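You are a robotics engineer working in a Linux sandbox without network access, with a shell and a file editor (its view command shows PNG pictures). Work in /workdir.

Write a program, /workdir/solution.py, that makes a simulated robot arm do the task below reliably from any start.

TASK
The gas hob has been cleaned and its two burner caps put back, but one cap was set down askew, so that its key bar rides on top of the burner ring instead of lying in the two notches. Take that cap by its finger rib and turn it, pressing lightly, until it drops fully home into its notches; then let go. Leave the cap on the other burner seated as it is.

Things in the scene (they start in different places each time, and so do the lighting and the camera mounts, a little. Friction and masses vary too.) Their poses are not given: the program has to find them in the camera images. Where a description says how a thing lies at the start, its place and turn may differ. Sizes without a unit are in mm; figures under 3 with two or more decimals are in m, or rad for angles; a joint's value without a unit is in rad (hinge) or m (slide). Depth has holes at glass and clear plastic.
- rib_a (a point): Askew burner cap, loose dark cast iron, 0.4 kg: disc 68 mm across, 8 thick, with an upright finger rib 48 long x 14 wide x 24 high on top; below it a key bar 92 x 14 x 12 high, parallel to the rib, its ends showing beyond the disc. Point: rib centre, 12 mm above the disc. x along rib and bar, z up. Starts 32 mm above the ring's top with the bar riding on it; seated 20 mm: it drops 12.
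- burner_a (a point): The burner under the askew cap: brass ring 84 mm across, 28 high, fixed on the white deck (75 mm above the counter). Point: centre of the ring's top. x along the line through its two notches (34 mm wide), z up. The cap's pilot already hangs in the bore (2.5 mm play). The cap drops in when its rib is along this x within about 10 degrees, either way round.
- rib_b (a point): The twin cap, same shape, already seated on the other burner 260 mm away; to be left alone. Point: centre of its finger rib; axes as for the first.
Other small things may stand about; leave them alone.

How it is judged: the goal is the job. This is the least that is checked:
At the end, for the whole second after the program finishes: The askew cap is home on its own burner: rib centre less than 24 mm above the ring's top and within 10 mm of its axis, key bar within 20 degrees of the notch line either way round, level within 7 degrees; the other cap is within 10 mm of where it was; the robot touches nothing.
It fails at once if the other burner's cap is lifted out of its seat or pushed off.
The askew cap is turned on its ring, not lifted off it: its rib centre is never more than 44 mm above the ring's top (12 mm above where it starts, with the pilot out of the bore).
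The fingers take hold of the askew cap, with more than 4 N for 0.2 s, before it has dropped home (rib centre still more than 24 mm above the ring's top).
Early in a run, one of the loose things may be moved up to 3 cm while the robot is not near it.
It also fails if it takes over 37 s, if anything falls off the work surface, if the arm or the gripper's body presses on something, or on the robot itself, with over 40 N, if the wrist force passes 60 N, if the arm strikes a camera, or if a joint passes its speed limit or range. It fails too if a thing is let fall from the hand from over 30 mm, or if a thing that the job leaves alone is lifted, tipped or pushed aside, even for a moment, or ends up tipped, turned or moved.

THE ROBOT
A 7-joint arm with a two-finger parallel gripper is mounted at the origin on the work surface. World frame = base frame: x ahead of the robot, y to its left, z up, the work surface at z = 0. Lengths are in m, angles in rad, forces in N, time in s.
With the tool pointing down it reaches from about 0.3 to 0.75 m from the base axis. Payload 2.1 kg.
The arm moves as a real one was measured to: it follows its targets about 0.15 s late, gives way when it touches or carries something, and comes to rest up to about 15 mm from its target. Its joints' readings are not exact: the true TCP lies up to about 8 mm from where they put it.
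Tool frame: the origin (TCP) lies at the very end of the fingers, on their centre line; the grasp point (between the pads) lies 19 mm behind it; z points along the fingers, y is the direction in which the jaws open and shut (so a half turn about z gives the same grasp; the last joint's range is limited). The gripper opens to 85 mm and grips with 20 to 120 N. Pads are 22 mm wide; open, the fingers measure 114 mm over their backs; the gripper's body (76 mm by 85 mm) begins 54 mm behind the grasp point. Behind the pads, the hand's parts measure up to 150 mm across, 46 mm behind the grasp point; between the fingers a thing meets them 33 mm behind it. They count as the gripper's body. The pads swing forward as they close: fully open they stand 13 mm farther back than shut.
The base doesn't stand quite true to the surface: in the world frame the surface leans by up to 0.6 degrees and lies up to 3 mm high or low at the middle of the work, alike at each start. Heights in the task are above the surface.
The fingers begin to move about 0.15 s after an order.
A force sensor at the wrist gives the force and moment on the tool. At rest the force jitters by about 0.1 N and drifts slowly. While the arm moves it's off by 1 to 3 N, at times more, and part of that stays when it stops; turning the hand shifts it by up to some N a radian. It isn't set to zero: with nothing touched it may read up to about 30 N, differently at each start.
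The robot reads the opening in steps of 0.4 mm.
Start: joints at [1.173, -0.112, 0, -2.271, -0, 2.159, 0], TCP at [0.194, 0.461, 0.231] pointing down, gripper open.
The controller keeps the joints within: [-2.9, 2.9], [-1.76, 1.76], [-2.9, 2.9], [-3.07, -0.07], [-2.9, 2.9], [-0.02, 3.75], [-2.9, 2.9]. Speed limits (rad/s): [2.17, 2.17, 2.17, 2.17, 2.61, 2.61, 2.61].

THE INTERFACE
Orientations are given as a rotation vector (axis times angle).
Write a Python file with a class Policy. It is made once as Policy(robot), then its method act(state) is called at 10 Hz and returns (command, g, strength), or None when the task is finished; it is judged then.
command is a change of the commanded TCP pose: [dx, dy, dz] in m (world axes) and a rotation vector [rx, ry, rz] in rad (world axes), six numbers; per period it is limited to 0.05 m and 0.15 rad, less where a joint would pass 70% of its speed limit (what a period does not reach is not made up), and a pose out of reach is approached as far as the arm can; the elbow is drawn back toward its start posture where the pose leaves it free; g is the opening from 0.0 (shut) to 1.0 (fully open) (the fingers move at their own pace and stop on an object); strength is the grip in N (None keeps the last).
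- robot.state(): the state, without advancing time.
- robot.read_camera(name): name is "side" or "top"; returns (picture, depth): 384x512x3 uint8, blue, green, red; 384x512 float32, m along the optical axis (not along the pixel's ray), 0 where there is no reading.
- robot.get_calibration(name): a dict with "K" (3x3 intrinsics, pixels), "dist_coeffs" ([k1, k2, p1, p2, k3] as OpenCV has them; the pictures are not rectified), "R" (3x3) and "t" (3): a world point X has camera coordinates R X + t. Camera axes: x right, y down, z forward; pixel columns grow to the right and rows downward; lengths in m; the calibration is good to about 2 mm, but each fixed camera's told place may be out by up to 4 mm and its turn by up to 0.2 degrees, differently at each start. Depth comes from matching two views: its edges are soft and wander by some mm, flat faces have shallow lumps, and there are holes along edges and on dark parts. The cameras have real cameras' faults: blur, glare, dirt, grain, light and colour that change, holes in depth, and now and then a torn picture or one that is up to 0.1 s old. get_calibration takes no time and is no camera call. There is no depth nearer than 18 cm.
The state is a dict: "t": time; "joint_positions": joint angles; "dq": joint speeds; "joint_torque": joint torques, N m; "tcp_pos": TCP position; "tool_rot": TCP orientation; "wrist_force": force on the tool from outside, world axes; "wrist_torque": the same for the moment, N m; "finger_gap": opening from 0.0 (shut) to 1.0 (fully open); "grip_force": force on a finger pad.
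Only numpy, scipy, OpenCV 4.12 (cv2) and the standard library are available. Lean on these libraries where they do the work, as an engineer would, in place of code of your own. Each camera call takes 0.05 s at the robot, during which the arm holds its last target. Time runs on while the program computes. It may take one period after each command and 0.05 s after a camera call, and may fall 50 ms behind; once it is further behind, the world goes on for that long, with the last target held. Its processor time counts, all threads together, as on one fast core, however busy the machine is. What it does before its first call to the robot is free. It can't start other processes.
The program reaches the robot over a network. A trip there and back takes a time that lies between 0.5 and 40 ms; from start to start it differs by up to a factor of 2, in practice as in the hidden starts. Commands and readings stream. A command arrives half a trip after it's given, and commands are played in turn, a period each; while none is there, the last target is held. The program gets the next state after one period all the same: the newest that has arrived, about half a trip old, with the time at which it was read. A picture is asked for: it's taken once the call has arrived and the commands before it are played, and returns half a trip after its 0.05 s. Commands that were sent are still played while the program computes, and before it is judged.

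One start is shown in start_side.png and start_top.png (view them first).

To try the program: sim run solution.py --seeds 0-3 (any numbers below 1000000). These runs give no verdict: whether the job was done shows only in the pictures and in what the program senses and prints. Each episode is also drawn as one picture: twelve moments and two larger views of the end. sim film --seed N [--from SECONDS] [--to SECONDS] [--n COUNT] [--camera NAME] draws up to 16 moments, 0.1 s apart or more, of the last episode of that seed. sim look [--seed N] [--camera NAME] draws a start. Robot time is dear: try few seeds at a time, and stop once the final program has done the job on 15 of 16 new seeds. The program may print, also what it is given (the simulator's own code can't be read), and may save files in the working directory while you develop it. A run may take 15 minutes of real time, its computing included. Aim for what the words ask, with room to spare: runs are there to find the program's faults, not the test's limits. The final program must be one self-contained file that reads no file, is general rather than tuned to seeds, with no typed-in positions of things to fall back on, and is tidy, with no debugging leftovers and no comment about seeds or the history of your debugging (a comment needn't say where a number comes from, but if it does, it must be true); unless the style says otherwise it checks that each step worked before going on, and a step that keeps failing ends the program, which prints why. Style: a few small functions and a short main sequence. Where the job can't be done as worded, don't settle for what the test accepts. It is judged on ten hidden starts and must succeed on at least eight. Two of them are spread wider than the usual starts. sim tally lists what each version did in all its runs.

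View /workdir/start_side.png

View /workdir/start_top.png

```bash
cd /workdir; ls -la; sim --help; sim run --help; python3 -c "import matplotlib; print(matplotlib.__version__)"; nproc
```

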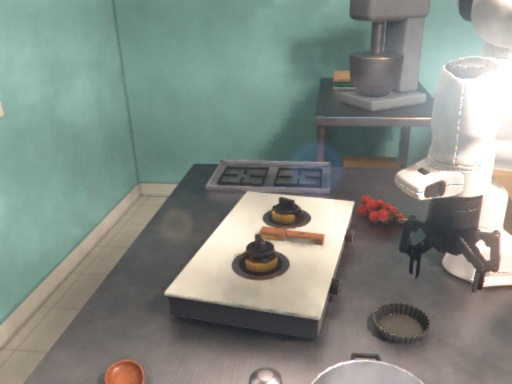

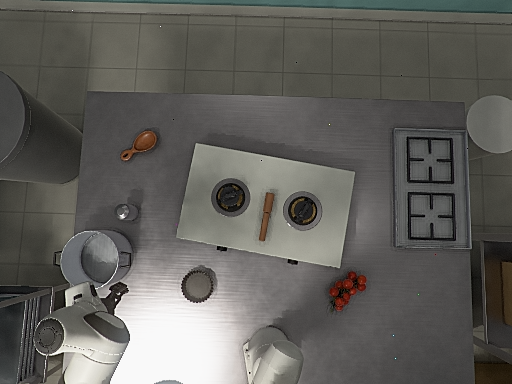

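```text
total 512
drwxr-xr-x  3 agent agent   4096 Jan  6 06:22 .
drwxr-xr-x 23 root  root    4096 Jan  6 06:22 ..
drwxr-xr-x  2 agent agent   4096 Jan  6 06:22 pics
-rw-r--r--  1 agent agent 258582 Jan  1  1970 start_side.png
-rw-r--r--  1 agent agent 247589 Jan  1  1970 start_top.png
usage: sim [-h] {run,look,film,tally} ...

positional arguments:
  {run,look,film,tally}

options:
  -h, --help            show this help message and exit
usage: sim run [-h] [--seeds SEEDS] [--film] program

positional arguments:
  program

options:
  -h, --help     show this help message and exit
  --seeds SEEDS
  --film
4
Traceback (most recent call last):
  File "<string>", line 1, in <module>
    import matplotlib; print(matplotlib.__version__)
    ^^^^^^^^^^^^^^^^^
ModuleNotFoundError: No module named 'matplotlib'
```

```bash
cd /workdir; mkdir -p data; cat > cap.py <<'E'
import numpy as np, pickle, time, os
class Policy:
    def __init__(s, robot):
        s.r=robot
    def act(s, st):
        d={'st':st}
        for c in ('top','side'):
            d[c+'_cal']=s.r.get_calibration(c)
            d[c]=[s.r.read_camera(c) for _ in range(8)]
        n=len(os.listdir('/workdir/data'))
        pickle.dump(d,open(f'/workdir/data/c{n}.pkl','wb'))
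        print(n,st,d['top_cal'],d['side_cal'], s.r.state()['t'])
        return None
E
sim run cap.py --seeds 0-0; ls data pics; sim look --help; sim tally
```

```text
seed 0: ran (2.4 s)
  peaks (forces smoothed over 0.04 s; joint_speed as a share of its limit): {'wrist_N': 0.04, 'joint_speed': 0.0}
  printed:
    0 {'t': 0.0, 'joint_positions': array([ 1.17298359e+00, -1.09586076e-01,  3.14120176e-05, -2.27018806e+00,
           -1.46493418e-07,  2.15919929e+00,  3.07359092e-05]), 'dq': array([-2.56553598e-03, -4.81539073e-04, -1.79653856e-03,  1.31928735e-06,
            1.29105556e-03,  3.82958669e-03,  7.76624975e-04]), 'joint_torque': array([  0.13461849, -26.6757432 ,   0.05142729,  22.53175322,
             0.57889935,   2.4707974 ,  -0.02992167]), 'tcp_pos': array([0.19371098, 0.4610174 , 0.23058497]), 'tool_rot': array([ 2.61594289e+00,  1.73826002e+00, -1.83155974e-03]), 'wrist_force': array([  8.03656054,  15.6481671 , -26.22355823]), 'wrist_torque': array([ 0.37362704, -0.49296023, -0.1827575 ]), 'grip_force': 0.0, 'finger_gap': 1.0018735362997657} {'K': array([[345.12      ,   0.        , 263.21733333],
           [  0.        , 344.74666667, 191.98      ],
           [  0.        ,   0.        ,   1.        ]]), 'dist_coeffs': array([-5.457e-02,  6.415e-02,  2.800e-04, -1.000e-05, -2.073e-02]), 'R': array([[-0.00591553, -0.99997381, -0.00416853],
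           [-0.99444642,  0.00632076, -0.10505407],
           [ 0.10507766,  0.00352393, -0.99445778]]), 't': array([0.02858179, 0.55362967, 1.2355697 ])} {'K': array([[484.05333333,   0.        , 268.94      ],
           [  0.        , 484.05333333, 202.91333333],
           [  0.        ,   0.        ,   1.        ]]), 'dist_coeffs': array([-0.0024,  0.    ,  0.    ,  0.    ,  0.    ]), 'R': array([[-0.98946412, -0.14458371,  0.00750335],
           [-0.06871283,  0.42335828, -0.90335282],
           [ 0.1274335 , -0.89435078, -0.42883258]]), 't': array([0.54033147, 0.16315944, 1.25486452])} 1.0917
1 run
data:
c0.pkl

pics:
usage: sim look [-h] [--seed SEED] [--camera CAMERA]

options:
  -h, --help       show this help message and exit
  --seed SEED
  --camera CAMERA
version 1, cap.py: 1 runs, on seeds 0; peak wrist force 0 N, highest fall 0 mm, largest shift of a thing to be left alone 0 mm
The program as it stands hasn't run.
```

```bash
cd /workdir; sim run cap.py --seeds 1-7 | grep -E "^seed|^    [0-9] " | cut -c1-60; ls data pics
cat > v.py <<'E'
import pickle,cv2,numpy as np
T=[];S=[]
for i in range(8):
    d=pickle.load(open(f'data/c{i}.pkl','rb'))
    T.append(d['top'][0][0]);S.append(d['side'][0][0])
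cv2.imwrite('t.png',np.vstack([np.hstack(T[:4]),np.hstack(T[4:])]))
cv2.imwrite('s.png',np.vstack([np.hstack(S[:4]),np.hstack(S[4:])]))
E
python3 v.py
```

View /workdir/t.png

View /workdir/s.png

```text
seed 1: ran (2.53 s)
    4 {'t': 0.0, 'joint_positions': array([ 1.17300354e+00, 
seed 2: ran (2.39 s)
    2 {'t': 0.0, 'joint_positions': array([ 1.17303038e+00, 
seed 3: ran (2.44 s)
    1 {'t': 0.0, 'joint_positions': array([ 1.17301104e+00, 
seed 4: ran (2.6 s)
    3 {'t': 0.0, 'joint_positions': array([ 1.17300824e+00, 
seed 5: ran (2.45 s)
    6 {'t': 0.0, 'joint_positions': array([ 1.17301254e+00, 
seed 6: ran (2.56 s)
    5 {'t': 0.0, 'joint_positions': array([ 1.17298180e+00, 
seed 7: ran (2.59 s)
    7 {'t': 0.0, 'joint_positions': array([ 1.17298911e+00, 
data:
c0.pkl
c1.pkl
c2.pkl
c3.pkl
c4.pkl
c5.pkl
c6.pkl
c7.pkl

pics:
```

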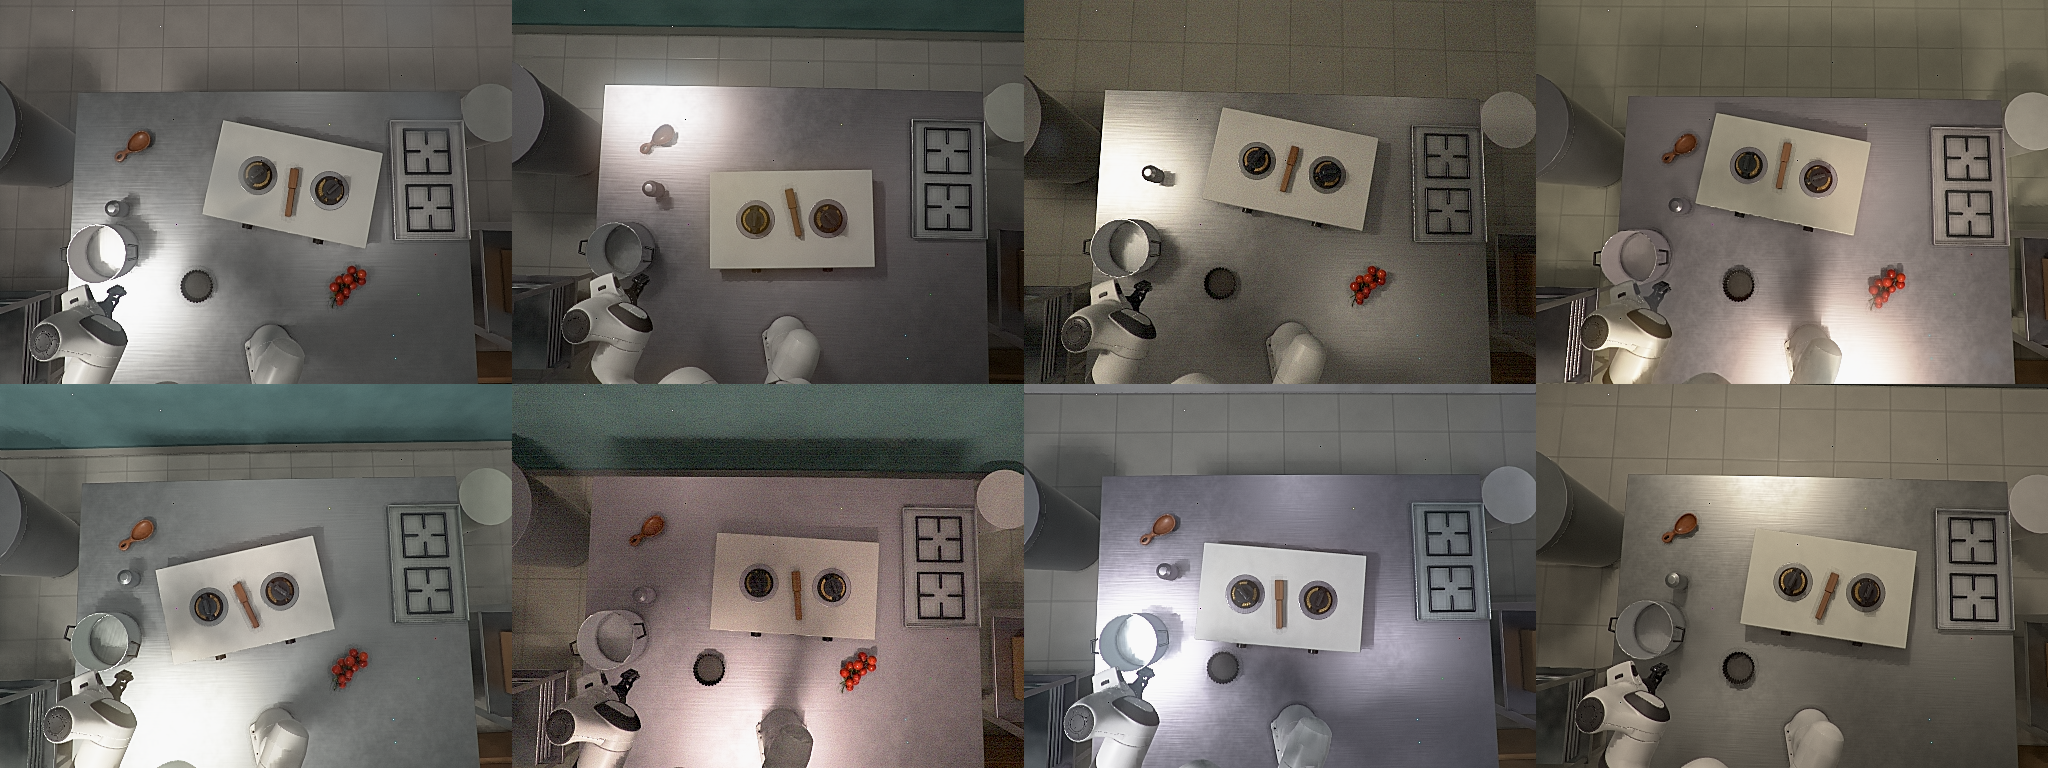

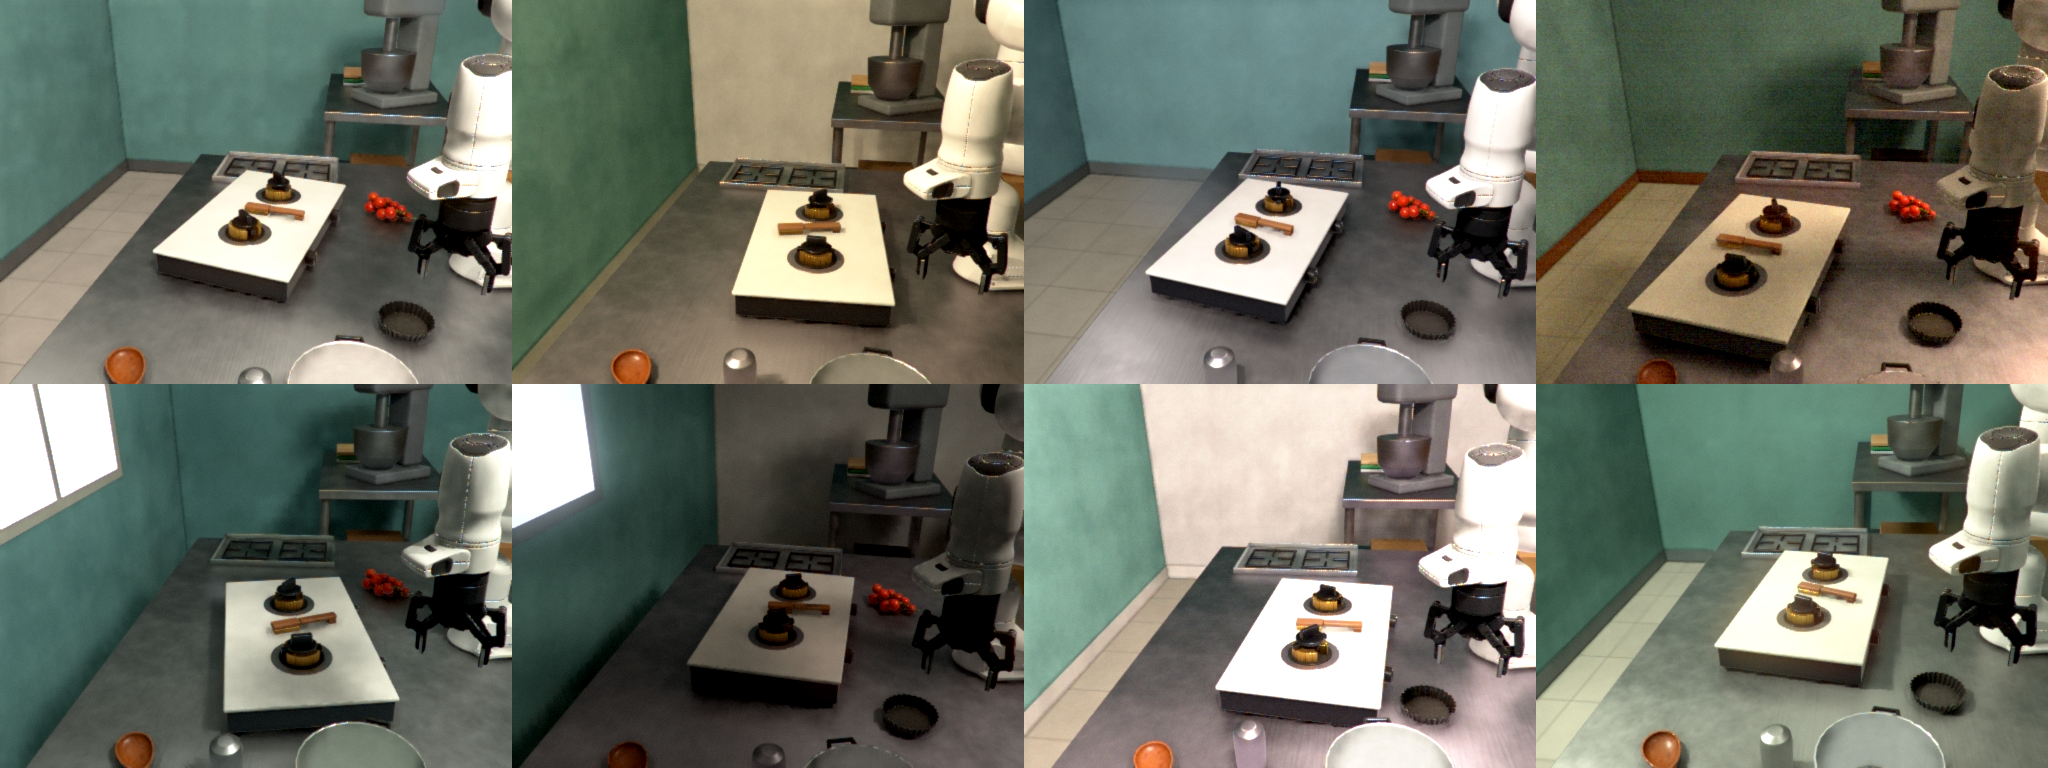

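```bash
cd /workdir; cat > common.py <<'E'
import pickle,cv2,numpy as np
def load(i): return pickle.load(open(f'data/c{i}.pkl','rb'))
def fuse(fr):
    im=np.median(np.array([f[0] for f in fr]).astype(np.float32),0)
    D=np.array([f[1] for f in fr]); D[D<=0]=np.nan
    import warnings; warnings.simplefilter('ignore')
    return im,np.nanmedian(D,0)
def cloud(D,c):
    u,v=np.meshgrid(np.arange(512.),np.arange(384.))
    n=cv2.undistortPoints(np.dstack([u,v]).reshape(-1,1,2),c['K'],c['dist_coeffs']).reshape(384,512,2)
    X=np.dstack([n*D[...,None],D])
    return (X-c['t'])@c['R']
def proj(P,c):
    return cv2.projectPoints(np.asarray(P,float).reshape(-1,3),cv2.Rodrigues(c['R'])[0],c['t'],c['K'],c['dist_coeffs'])[0].reshape(-1,2)
E
cat > v.py <<'E'
from common import *
from scipy import ndimage as ni
rows=[]
for i in range(8):
    d=load(i); im,D=fuse(d['top']); P=cloud(D,d['top_cal'])
    m=(abs(P[...,2]-.075)<.012)&(P[...,0]>.2)&(P[...,0]<.9)&(abs(P[...,1])<.5)
    l,n=ni.label(ni.binary_opening(m,iterations=2)); m=l==np.argmax(np.bincount(l.ravel())[1:])+1
    f=ni.binary_fill_holes(m); g=im.mean(2)
    k=ni.binary_opening(ni.binary_fill_holes(f&(g<.7*np.median(g[m]))),iterations=8); l,n=ni.label(k)
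    cs=ni.center_of_mass(k,l,range(1,n+1)); print(i,np.median(P[m][:,2]),cs)
    ims,Ds=fuse(d['side']); Ps=cloud(Ds,d['side_cal'])
    row=[]
    for v,u in sorted(cs,key=lambda c:c[1])[:2]:
        v,u=int(v),int(u); W=np.nanmedian(P[v-15:v+16,u-15:u+16].reshape(-1,3),0);W[2]=.11
        us,vs=proj(W,d['side_cal'])[0].astype(int)
        for I,Q,a,b,r in((im,P,u,v,22),(ims,Ps,us,vs,30)):
            c=I[b-r:b+r,a-r:a+r]; c=(np.clip(c/np.percentile(c,90),0,1)**.6*255).astype(np.uint8)
            z=Q[b-r:b+r,a-r:a+r,2]; zc=cv2.applyColorMap(np.clip(np.nan_to_num((z-.07)/.085*255),0,255).astype(np.uint8),cv2.COLORMAP_TURBO); zc[np.isnan(z)]=255
            row+=[cv2.resize(c,(240,240),interpolation=cv2.INTER_CUBIC),cv2.resize(zc,(240,240),interpolation=cv2.INTER_NEAREST)]
    rows.append(np.hstack(row))
cv2.imwrite('t.png',np.vstack(rows[:4]));cv2.imwrite('s.png',np.vstack(rows[4:]))
E
python3 v.py
```

View /workdir/t.png

View /workdir/s.png

```text
0 0.07304924029415301 [(np.float64(174.43246592317223), np.float64(260.090458488228)), (np.float64(189.4538258575198), np.float64(331.4472295514512))]
1 0.07440545802617653 [(np.float64(218.32695652173913), np.float64(315.87391304347824)), (np.float64(220.85), np.float64(244.3635135135135))]
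2 0.0790931628424147 [(np.float64(161.30425299890948), np.float64(234.59323882224646)), (np.float64(174.47810218978103), np.float64(302.757299270073))]
3 0.07126336391511051 [(np.float64(164.93826005612723), np.float64(212.1244153414406)), (np.float64(178.48026315789474), np.float64(281.6578947368421))]
4 0.0752773999613598 [(np.float64(206.73179190751446), np.float64(282.4138728323699)), (np.float64(222.45227858985382), np.float64(208.41358555460016))]
5 0.07276536216962107 [(np.float64(195.79734620024126), np.float64(246.72376357056694)), (np.float64(203.20127795527156), np.float64(319.2188498402556))]
6 0.07213866320807184 [(np.float64(208.42317380352645), np.float64(222.73173803526447)), (np.float64(215.4360313315927), np.float64(293.60748476936465))]
7 0.0741049553912295 [(np.float64(199.15817694369974), np.float64(256.92225201072387)), (np.float64(210.29872495446267), np.float64(329.356102003643))]
```

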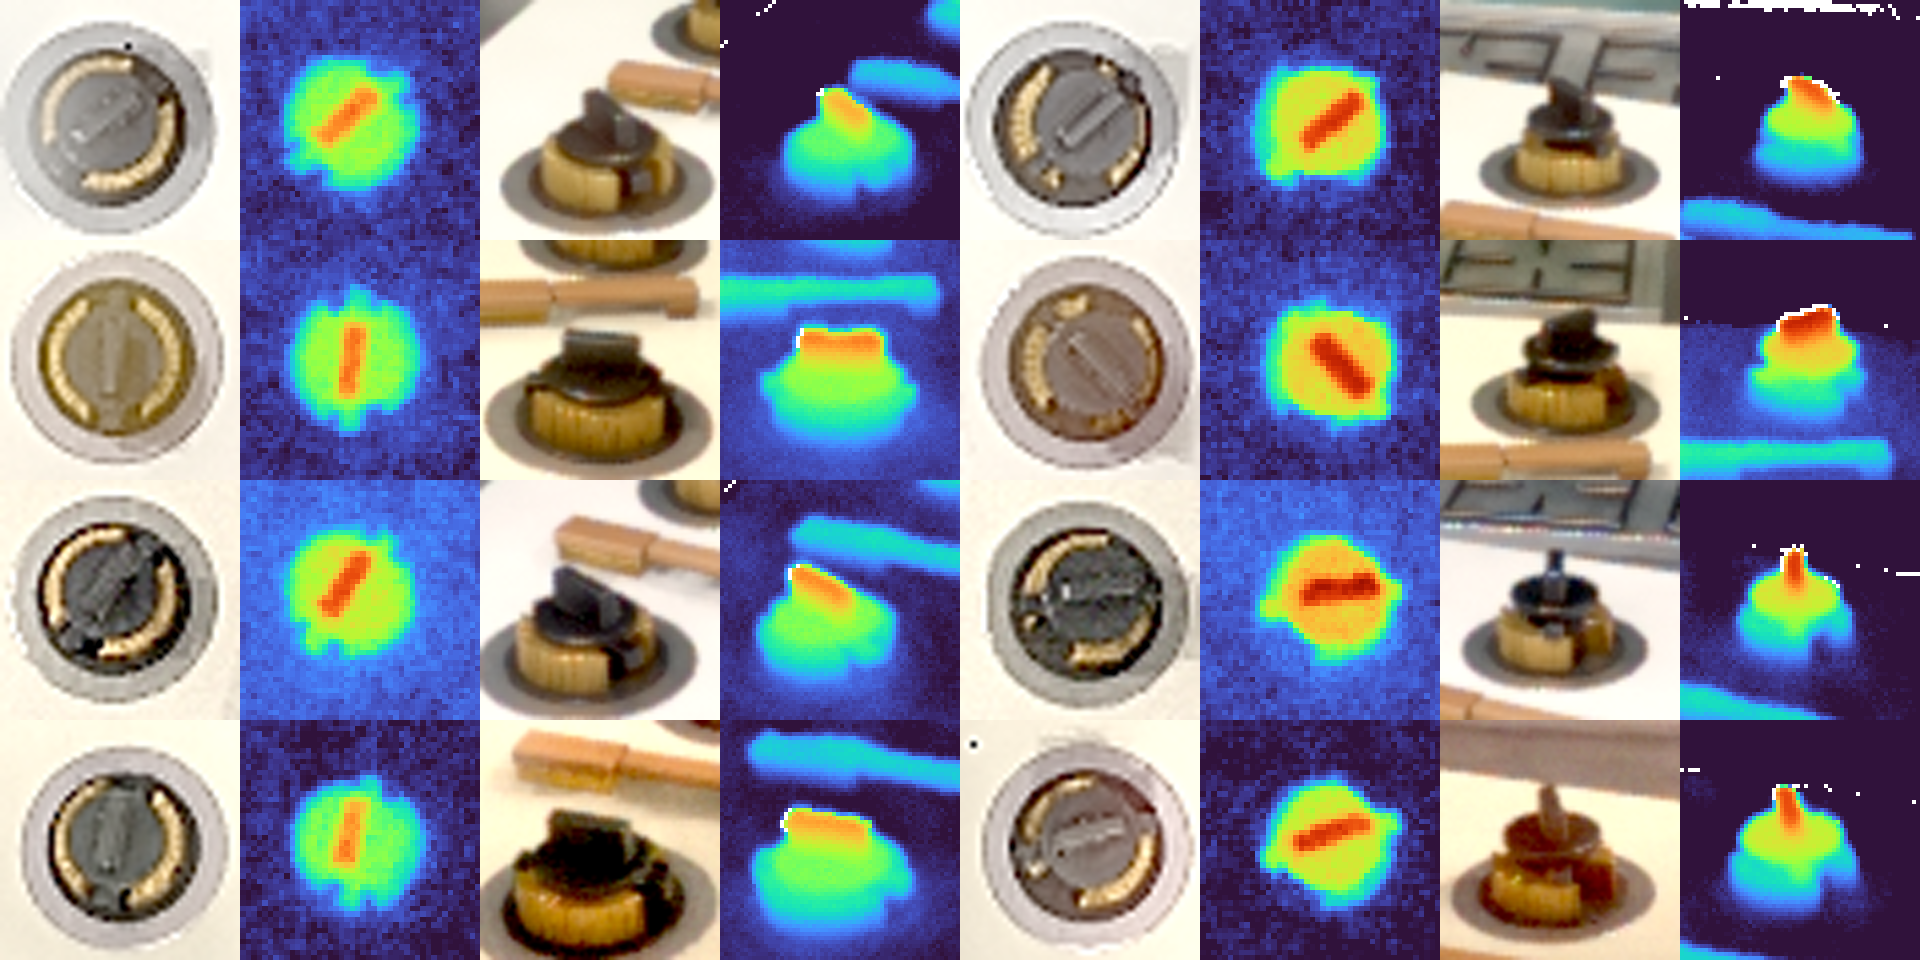

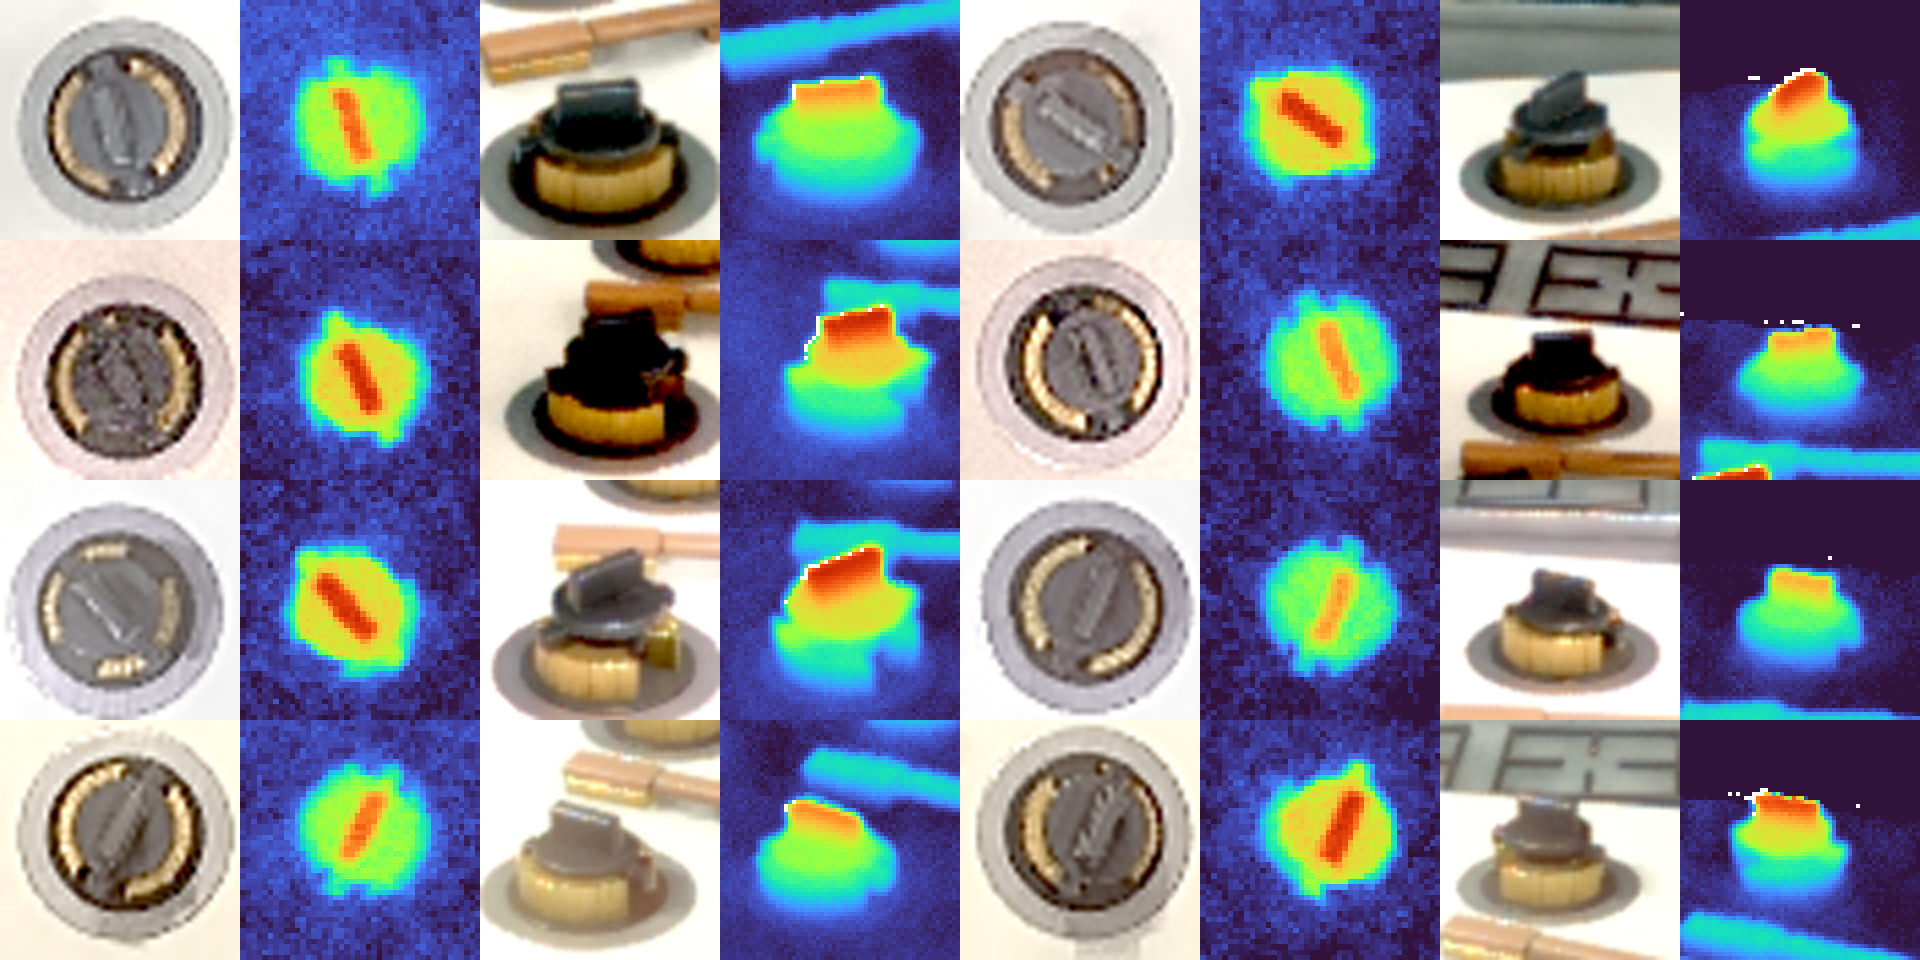

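```bash
cd /workdir; cat > per.py <<'E'
from common import *
from scipy import ndimage
from collections import namedtuple
DECK=.075;RING=.028
def find(im,P):
    x,y,z=np.moveaxis(P,2,0)
    level=(abs(z-DECK)<.015)&(np.hypot(x,y)<1.)
    lab,n=ndimage.label(ndimage.binary_opening(level,iterations=2))
    deck=lab==np.argmax(np.bincount(lab.ravel())[1:])+1
    flat=ndimage.binary_erosion(deck,iterations=3)
    pl=np.linalg.lstsq(np.c_[x[flat],y[flat],np.ones(flat.sum())],z[flat],rcond=None)[0]
    h=z-(pl[0]*x+pl[1]*y+pl[2])
    hull=cv2.fillConvexPoly(np.zeros(z.shape,np.uint8),cv2.convexHull(cv2.findNonZero(deck.astype(np.uint8))),1)>0
    lab,n=ndimage.label(hull&(h>.030))
    out=[]
    for k in range(1,n+1):
        m=lab==k
        if m.sum()<100: continue
        c=P[m][:,:2].mean(0)
        near=np.hypot(x-c[0],y-c[1])<.030
        disc=np.percentile(h[near],35)
        rib=near&(h>disc+.012)
        w=h[rib]-disc-.012
        c2=np.average(P[rib][:,:2],0,w); ev,V=np.linalg.eigh(np.cov(P[rib][:,:2].T,aweights=w))
        yaw=np.arctan(V[1,1]/V[0,1])
        out.append((c2,yaw,pl@[*c2,1],disc))
        print('  ',m.sum(),(c*1e3).round(1),(c2*1e3).round(1),'yaw %.1f disc %.1f top %.1f'%(np.degrees(yaw),disc*1e3,np.median(h[rib])*1e3),np.sqrt(12*ev).round(4),pl.round(4))
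    return out,h
def wrap(a): return (a+np.pi/2)%np.pi-np.pi/2
def notch(im,h,cal,c,yaw,dz):
    a=np.radians(np.arange(0,360,2.)); r=np.linspace(.036,.041,4)[:,None]
    pts=np.dstack([c[0]+r*np.cos(a),c[1]+r*np.sin(a),np.full((4,180),dz+RING)])
    uv=proj(pts,cal).reshape(4,180,2).astype(np.float32)
    col=cv2.remap(im,uv,None,cv2.INTER_LINEAR); br=(col[...,2]-col[...,0]).mean(0)
    hh=np.nanmean(np.minimum(cv2.remap(h.astype(np.float32),uv,None,cv2.INTER_LINEAR),RING),0)
    vis=abs(wrap(a-yaw))>np.radians(14)
    cand=np.radians(np.arange(-90,90.))
    T=np.clip((abs(wrap(a[vis]-cand[:,None]))-np.radians(26))/np.radians(5),-1,1)
    res=[]
    for s in (br,hh):
        res.append(np.corrcoef(s[vis],T)[0,1:])
    res.append((res[0]+res[1])/2)
    return [(round(np.degrees(cand[s.argmax()])),round(float(s.max()),2)) for s in res]
if __name__=='__main__':
  for i in range(8):
    d=load(i); im,D=fuse(d['top']); P=cloud(D,d['top_cal']); print(i)
    o,h=find(im,P)
    for c,yaw,dz,disc in o: print('      ',round(np.degrees(yaw)),round(disc*1e3),notch(im,h,d['top_cal'],c,yaw,dz))
    im,D=fuse(d['side']); P=cloud(D,d['side_cal'])
    for c,yaw,dz,disc in o:
        m=(np.hypot(P[...,0]-c[0],P[...,1]-c[1])<.045)&(P[...,2]>dz+disc+.012)
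        print('      side',((P[m].mean(0)-[*c,dz+disc])*1e3).round(1))
E
python3 per.py
```

```text
0
   316 [607.4  43.1] [609.   44.7] yaw -45.9 disc 36.8 top 56.9 [0.0129 0.0416] [0.0083 0.0073 0.0688]
   356 [ 552.1 -205.7] [ 552.3 -208.3] yaw -50.2 disc 47.7 top 68.4 [0.0116 0.0413] [0.0083 0.0073 0.0688]
       -46 37 [(-48, 0.77), (-46, 0.88), (-47, 0.82)]
       -50 48 [(2, 0.75), (2, 0.74), (2, 0.75)]
      side [-5.2  2.3 14.9]
      side [-3.1 -1.9 16. ]
1
   355 [ 437.4 -135. ] [ 436.1 -136.2] yaw 43.1 disc 48.9 top 69.4 [0.0131 0.042 ] [0.0079 0.0039 0.071 ]
   283 [427.7 122.8] [427.4 122.9] yaw -7.0 disc 36.2 top 57.2 [0.0117 0.043 ] [0.0079 0.0039 0.071 ]
       43 49 [(-21, 0.78), (-18, 0.81), (-20, 0.79)]
       -7 36 [(4, 0.91), (5, 0.92), (4, 0.91)]
      side [ 1.   6.8 18.4]
      side [-0.3  5.1 17.9]
2
   292 [661.4 138.3] [662.3 140. ] yaw -31.6 disc 36.6 top 56.6 [0.0125 0.0429] [0.0118 0.006  0.0715]
   339 [ 615.6 -115.2] [ 617.4 -117.4] yaw -82.7 disc 47.3 top 66.4 [0.012  0.0458] [0.0118 0.006  0.0715]
       -32 37 [(-34, 0.92), (-33, 0.81), (-34, 0.86)]
       -83 47 [(-44, 0.88), (-41, 0.83), (-43, 0.85)]
      side [ 4.8  5.5 14.4]
      side [ 1.  10.  15.7]
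3
   286 [647.8 233.2] [647.4 233.8] yaw -8.7 disc 36.3 top 56.6 [0.0128 0.0408] [0.0055 0.0059 0.0672]
   332 [599.7 -22.4] [600.4 -19.8] yaw -69.7 disc 48.5 top 68.6 [0.0114 0.0448] [0.0055 0.0059 0.0672]
       -9 36 [(-10, 0.88), (-16, 0.8), (-12, 0.82)]
       -70 48 [(-30, 0.74), (-32, 0.56), (-32, 0.65)]
      side [ 6.6  3.1 17.7]
      side [ 6.8  3.5 17.6]
4
   341 [492.7 -18.8] [493.6 -18. ] yaw 51.4 disc 47.5 top 67.8 [0.0115 0.0424] [0.0085 0.0108 0.0702]
   304 [441.8 233.7] [441.6 234.1] yaw 17.5 disc 36.1 top 56.7 [0.012  0.0448] [0.0085 0.0108 0.0702]
       51 47 [(8, 0.79), (6, 0.96), (6, 0.87)]
       17 36 [(14, 0.95), (14, 0.85), (14, 0.9)]
      side [ 1.7 -4.5 17.4]
      side [ 3.1 -1.7 16.5]
5
   329 [526.   82.7] [524.1  82.4] yaw 24.9 disc 48.2 top 68.3 [0.0109 0.0415] [0.0082 0.0034 0.0686]
   325 [ 512.4 -175.9] [ 512.7 -176.3] yaw 21.1 disc 37.3 top 56.5 [0.0119 0.0452] [0.0082 0.0034 0.0686]
       25 48 [(-13, 0.94), (-14, 0.75), (-14, 0.84)]
       21 37 [(20, 0.88), (20, 0.94), (20, 0.91)]
      side [ 2.7  5.5 19.3]
      side [ 0.3  1.7 16.6]
6
   368 [476.2 177.3] [476.6 179.1] yaw 40.1 disc 47.8 top 68.5 [0.0122 0.0442] [0.0075 0.0061 0.0683]
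   310 [451.6 -77.9] [450.  -78.8] yaw -21.9 disc 36.5 top 55.9 [0.0113 0.0434] [0.0075 0.0061 0.0683]
       40 48 [(-38, 0.9), (-36, 0.95), (-37, 0.92)]
       -22 36 [(-26, 0.93), (-26, 0.78), (-26, 0.85)]
      side [ 1.8  4.6 19.6]
      side [ 3.4  2.4 16.8]
7
   301 [523.7  73. ] [524.6  72.9] yaw -25.0 disc 36.9 top 58.2 [0.0121 0.041 ] [0.0099 0.0051 0.0693]
   342 [ 491.8 -182.7] [ 492.8 -184.1] yaw -20.5 disc 47.9 top 67.7 [0.0121 0.0418] [0.0099 0.0051 0.0693]
       -25 37 [(-22, 0.94), (-22, 0.94), (-22, 0.94)]
       -20 48 [(14, 0.78), (12, 0.93), (14, 0.86)]
      side [ 3.2  3.8 17.1]
      side [ 6.4  0.7 16.3]
```

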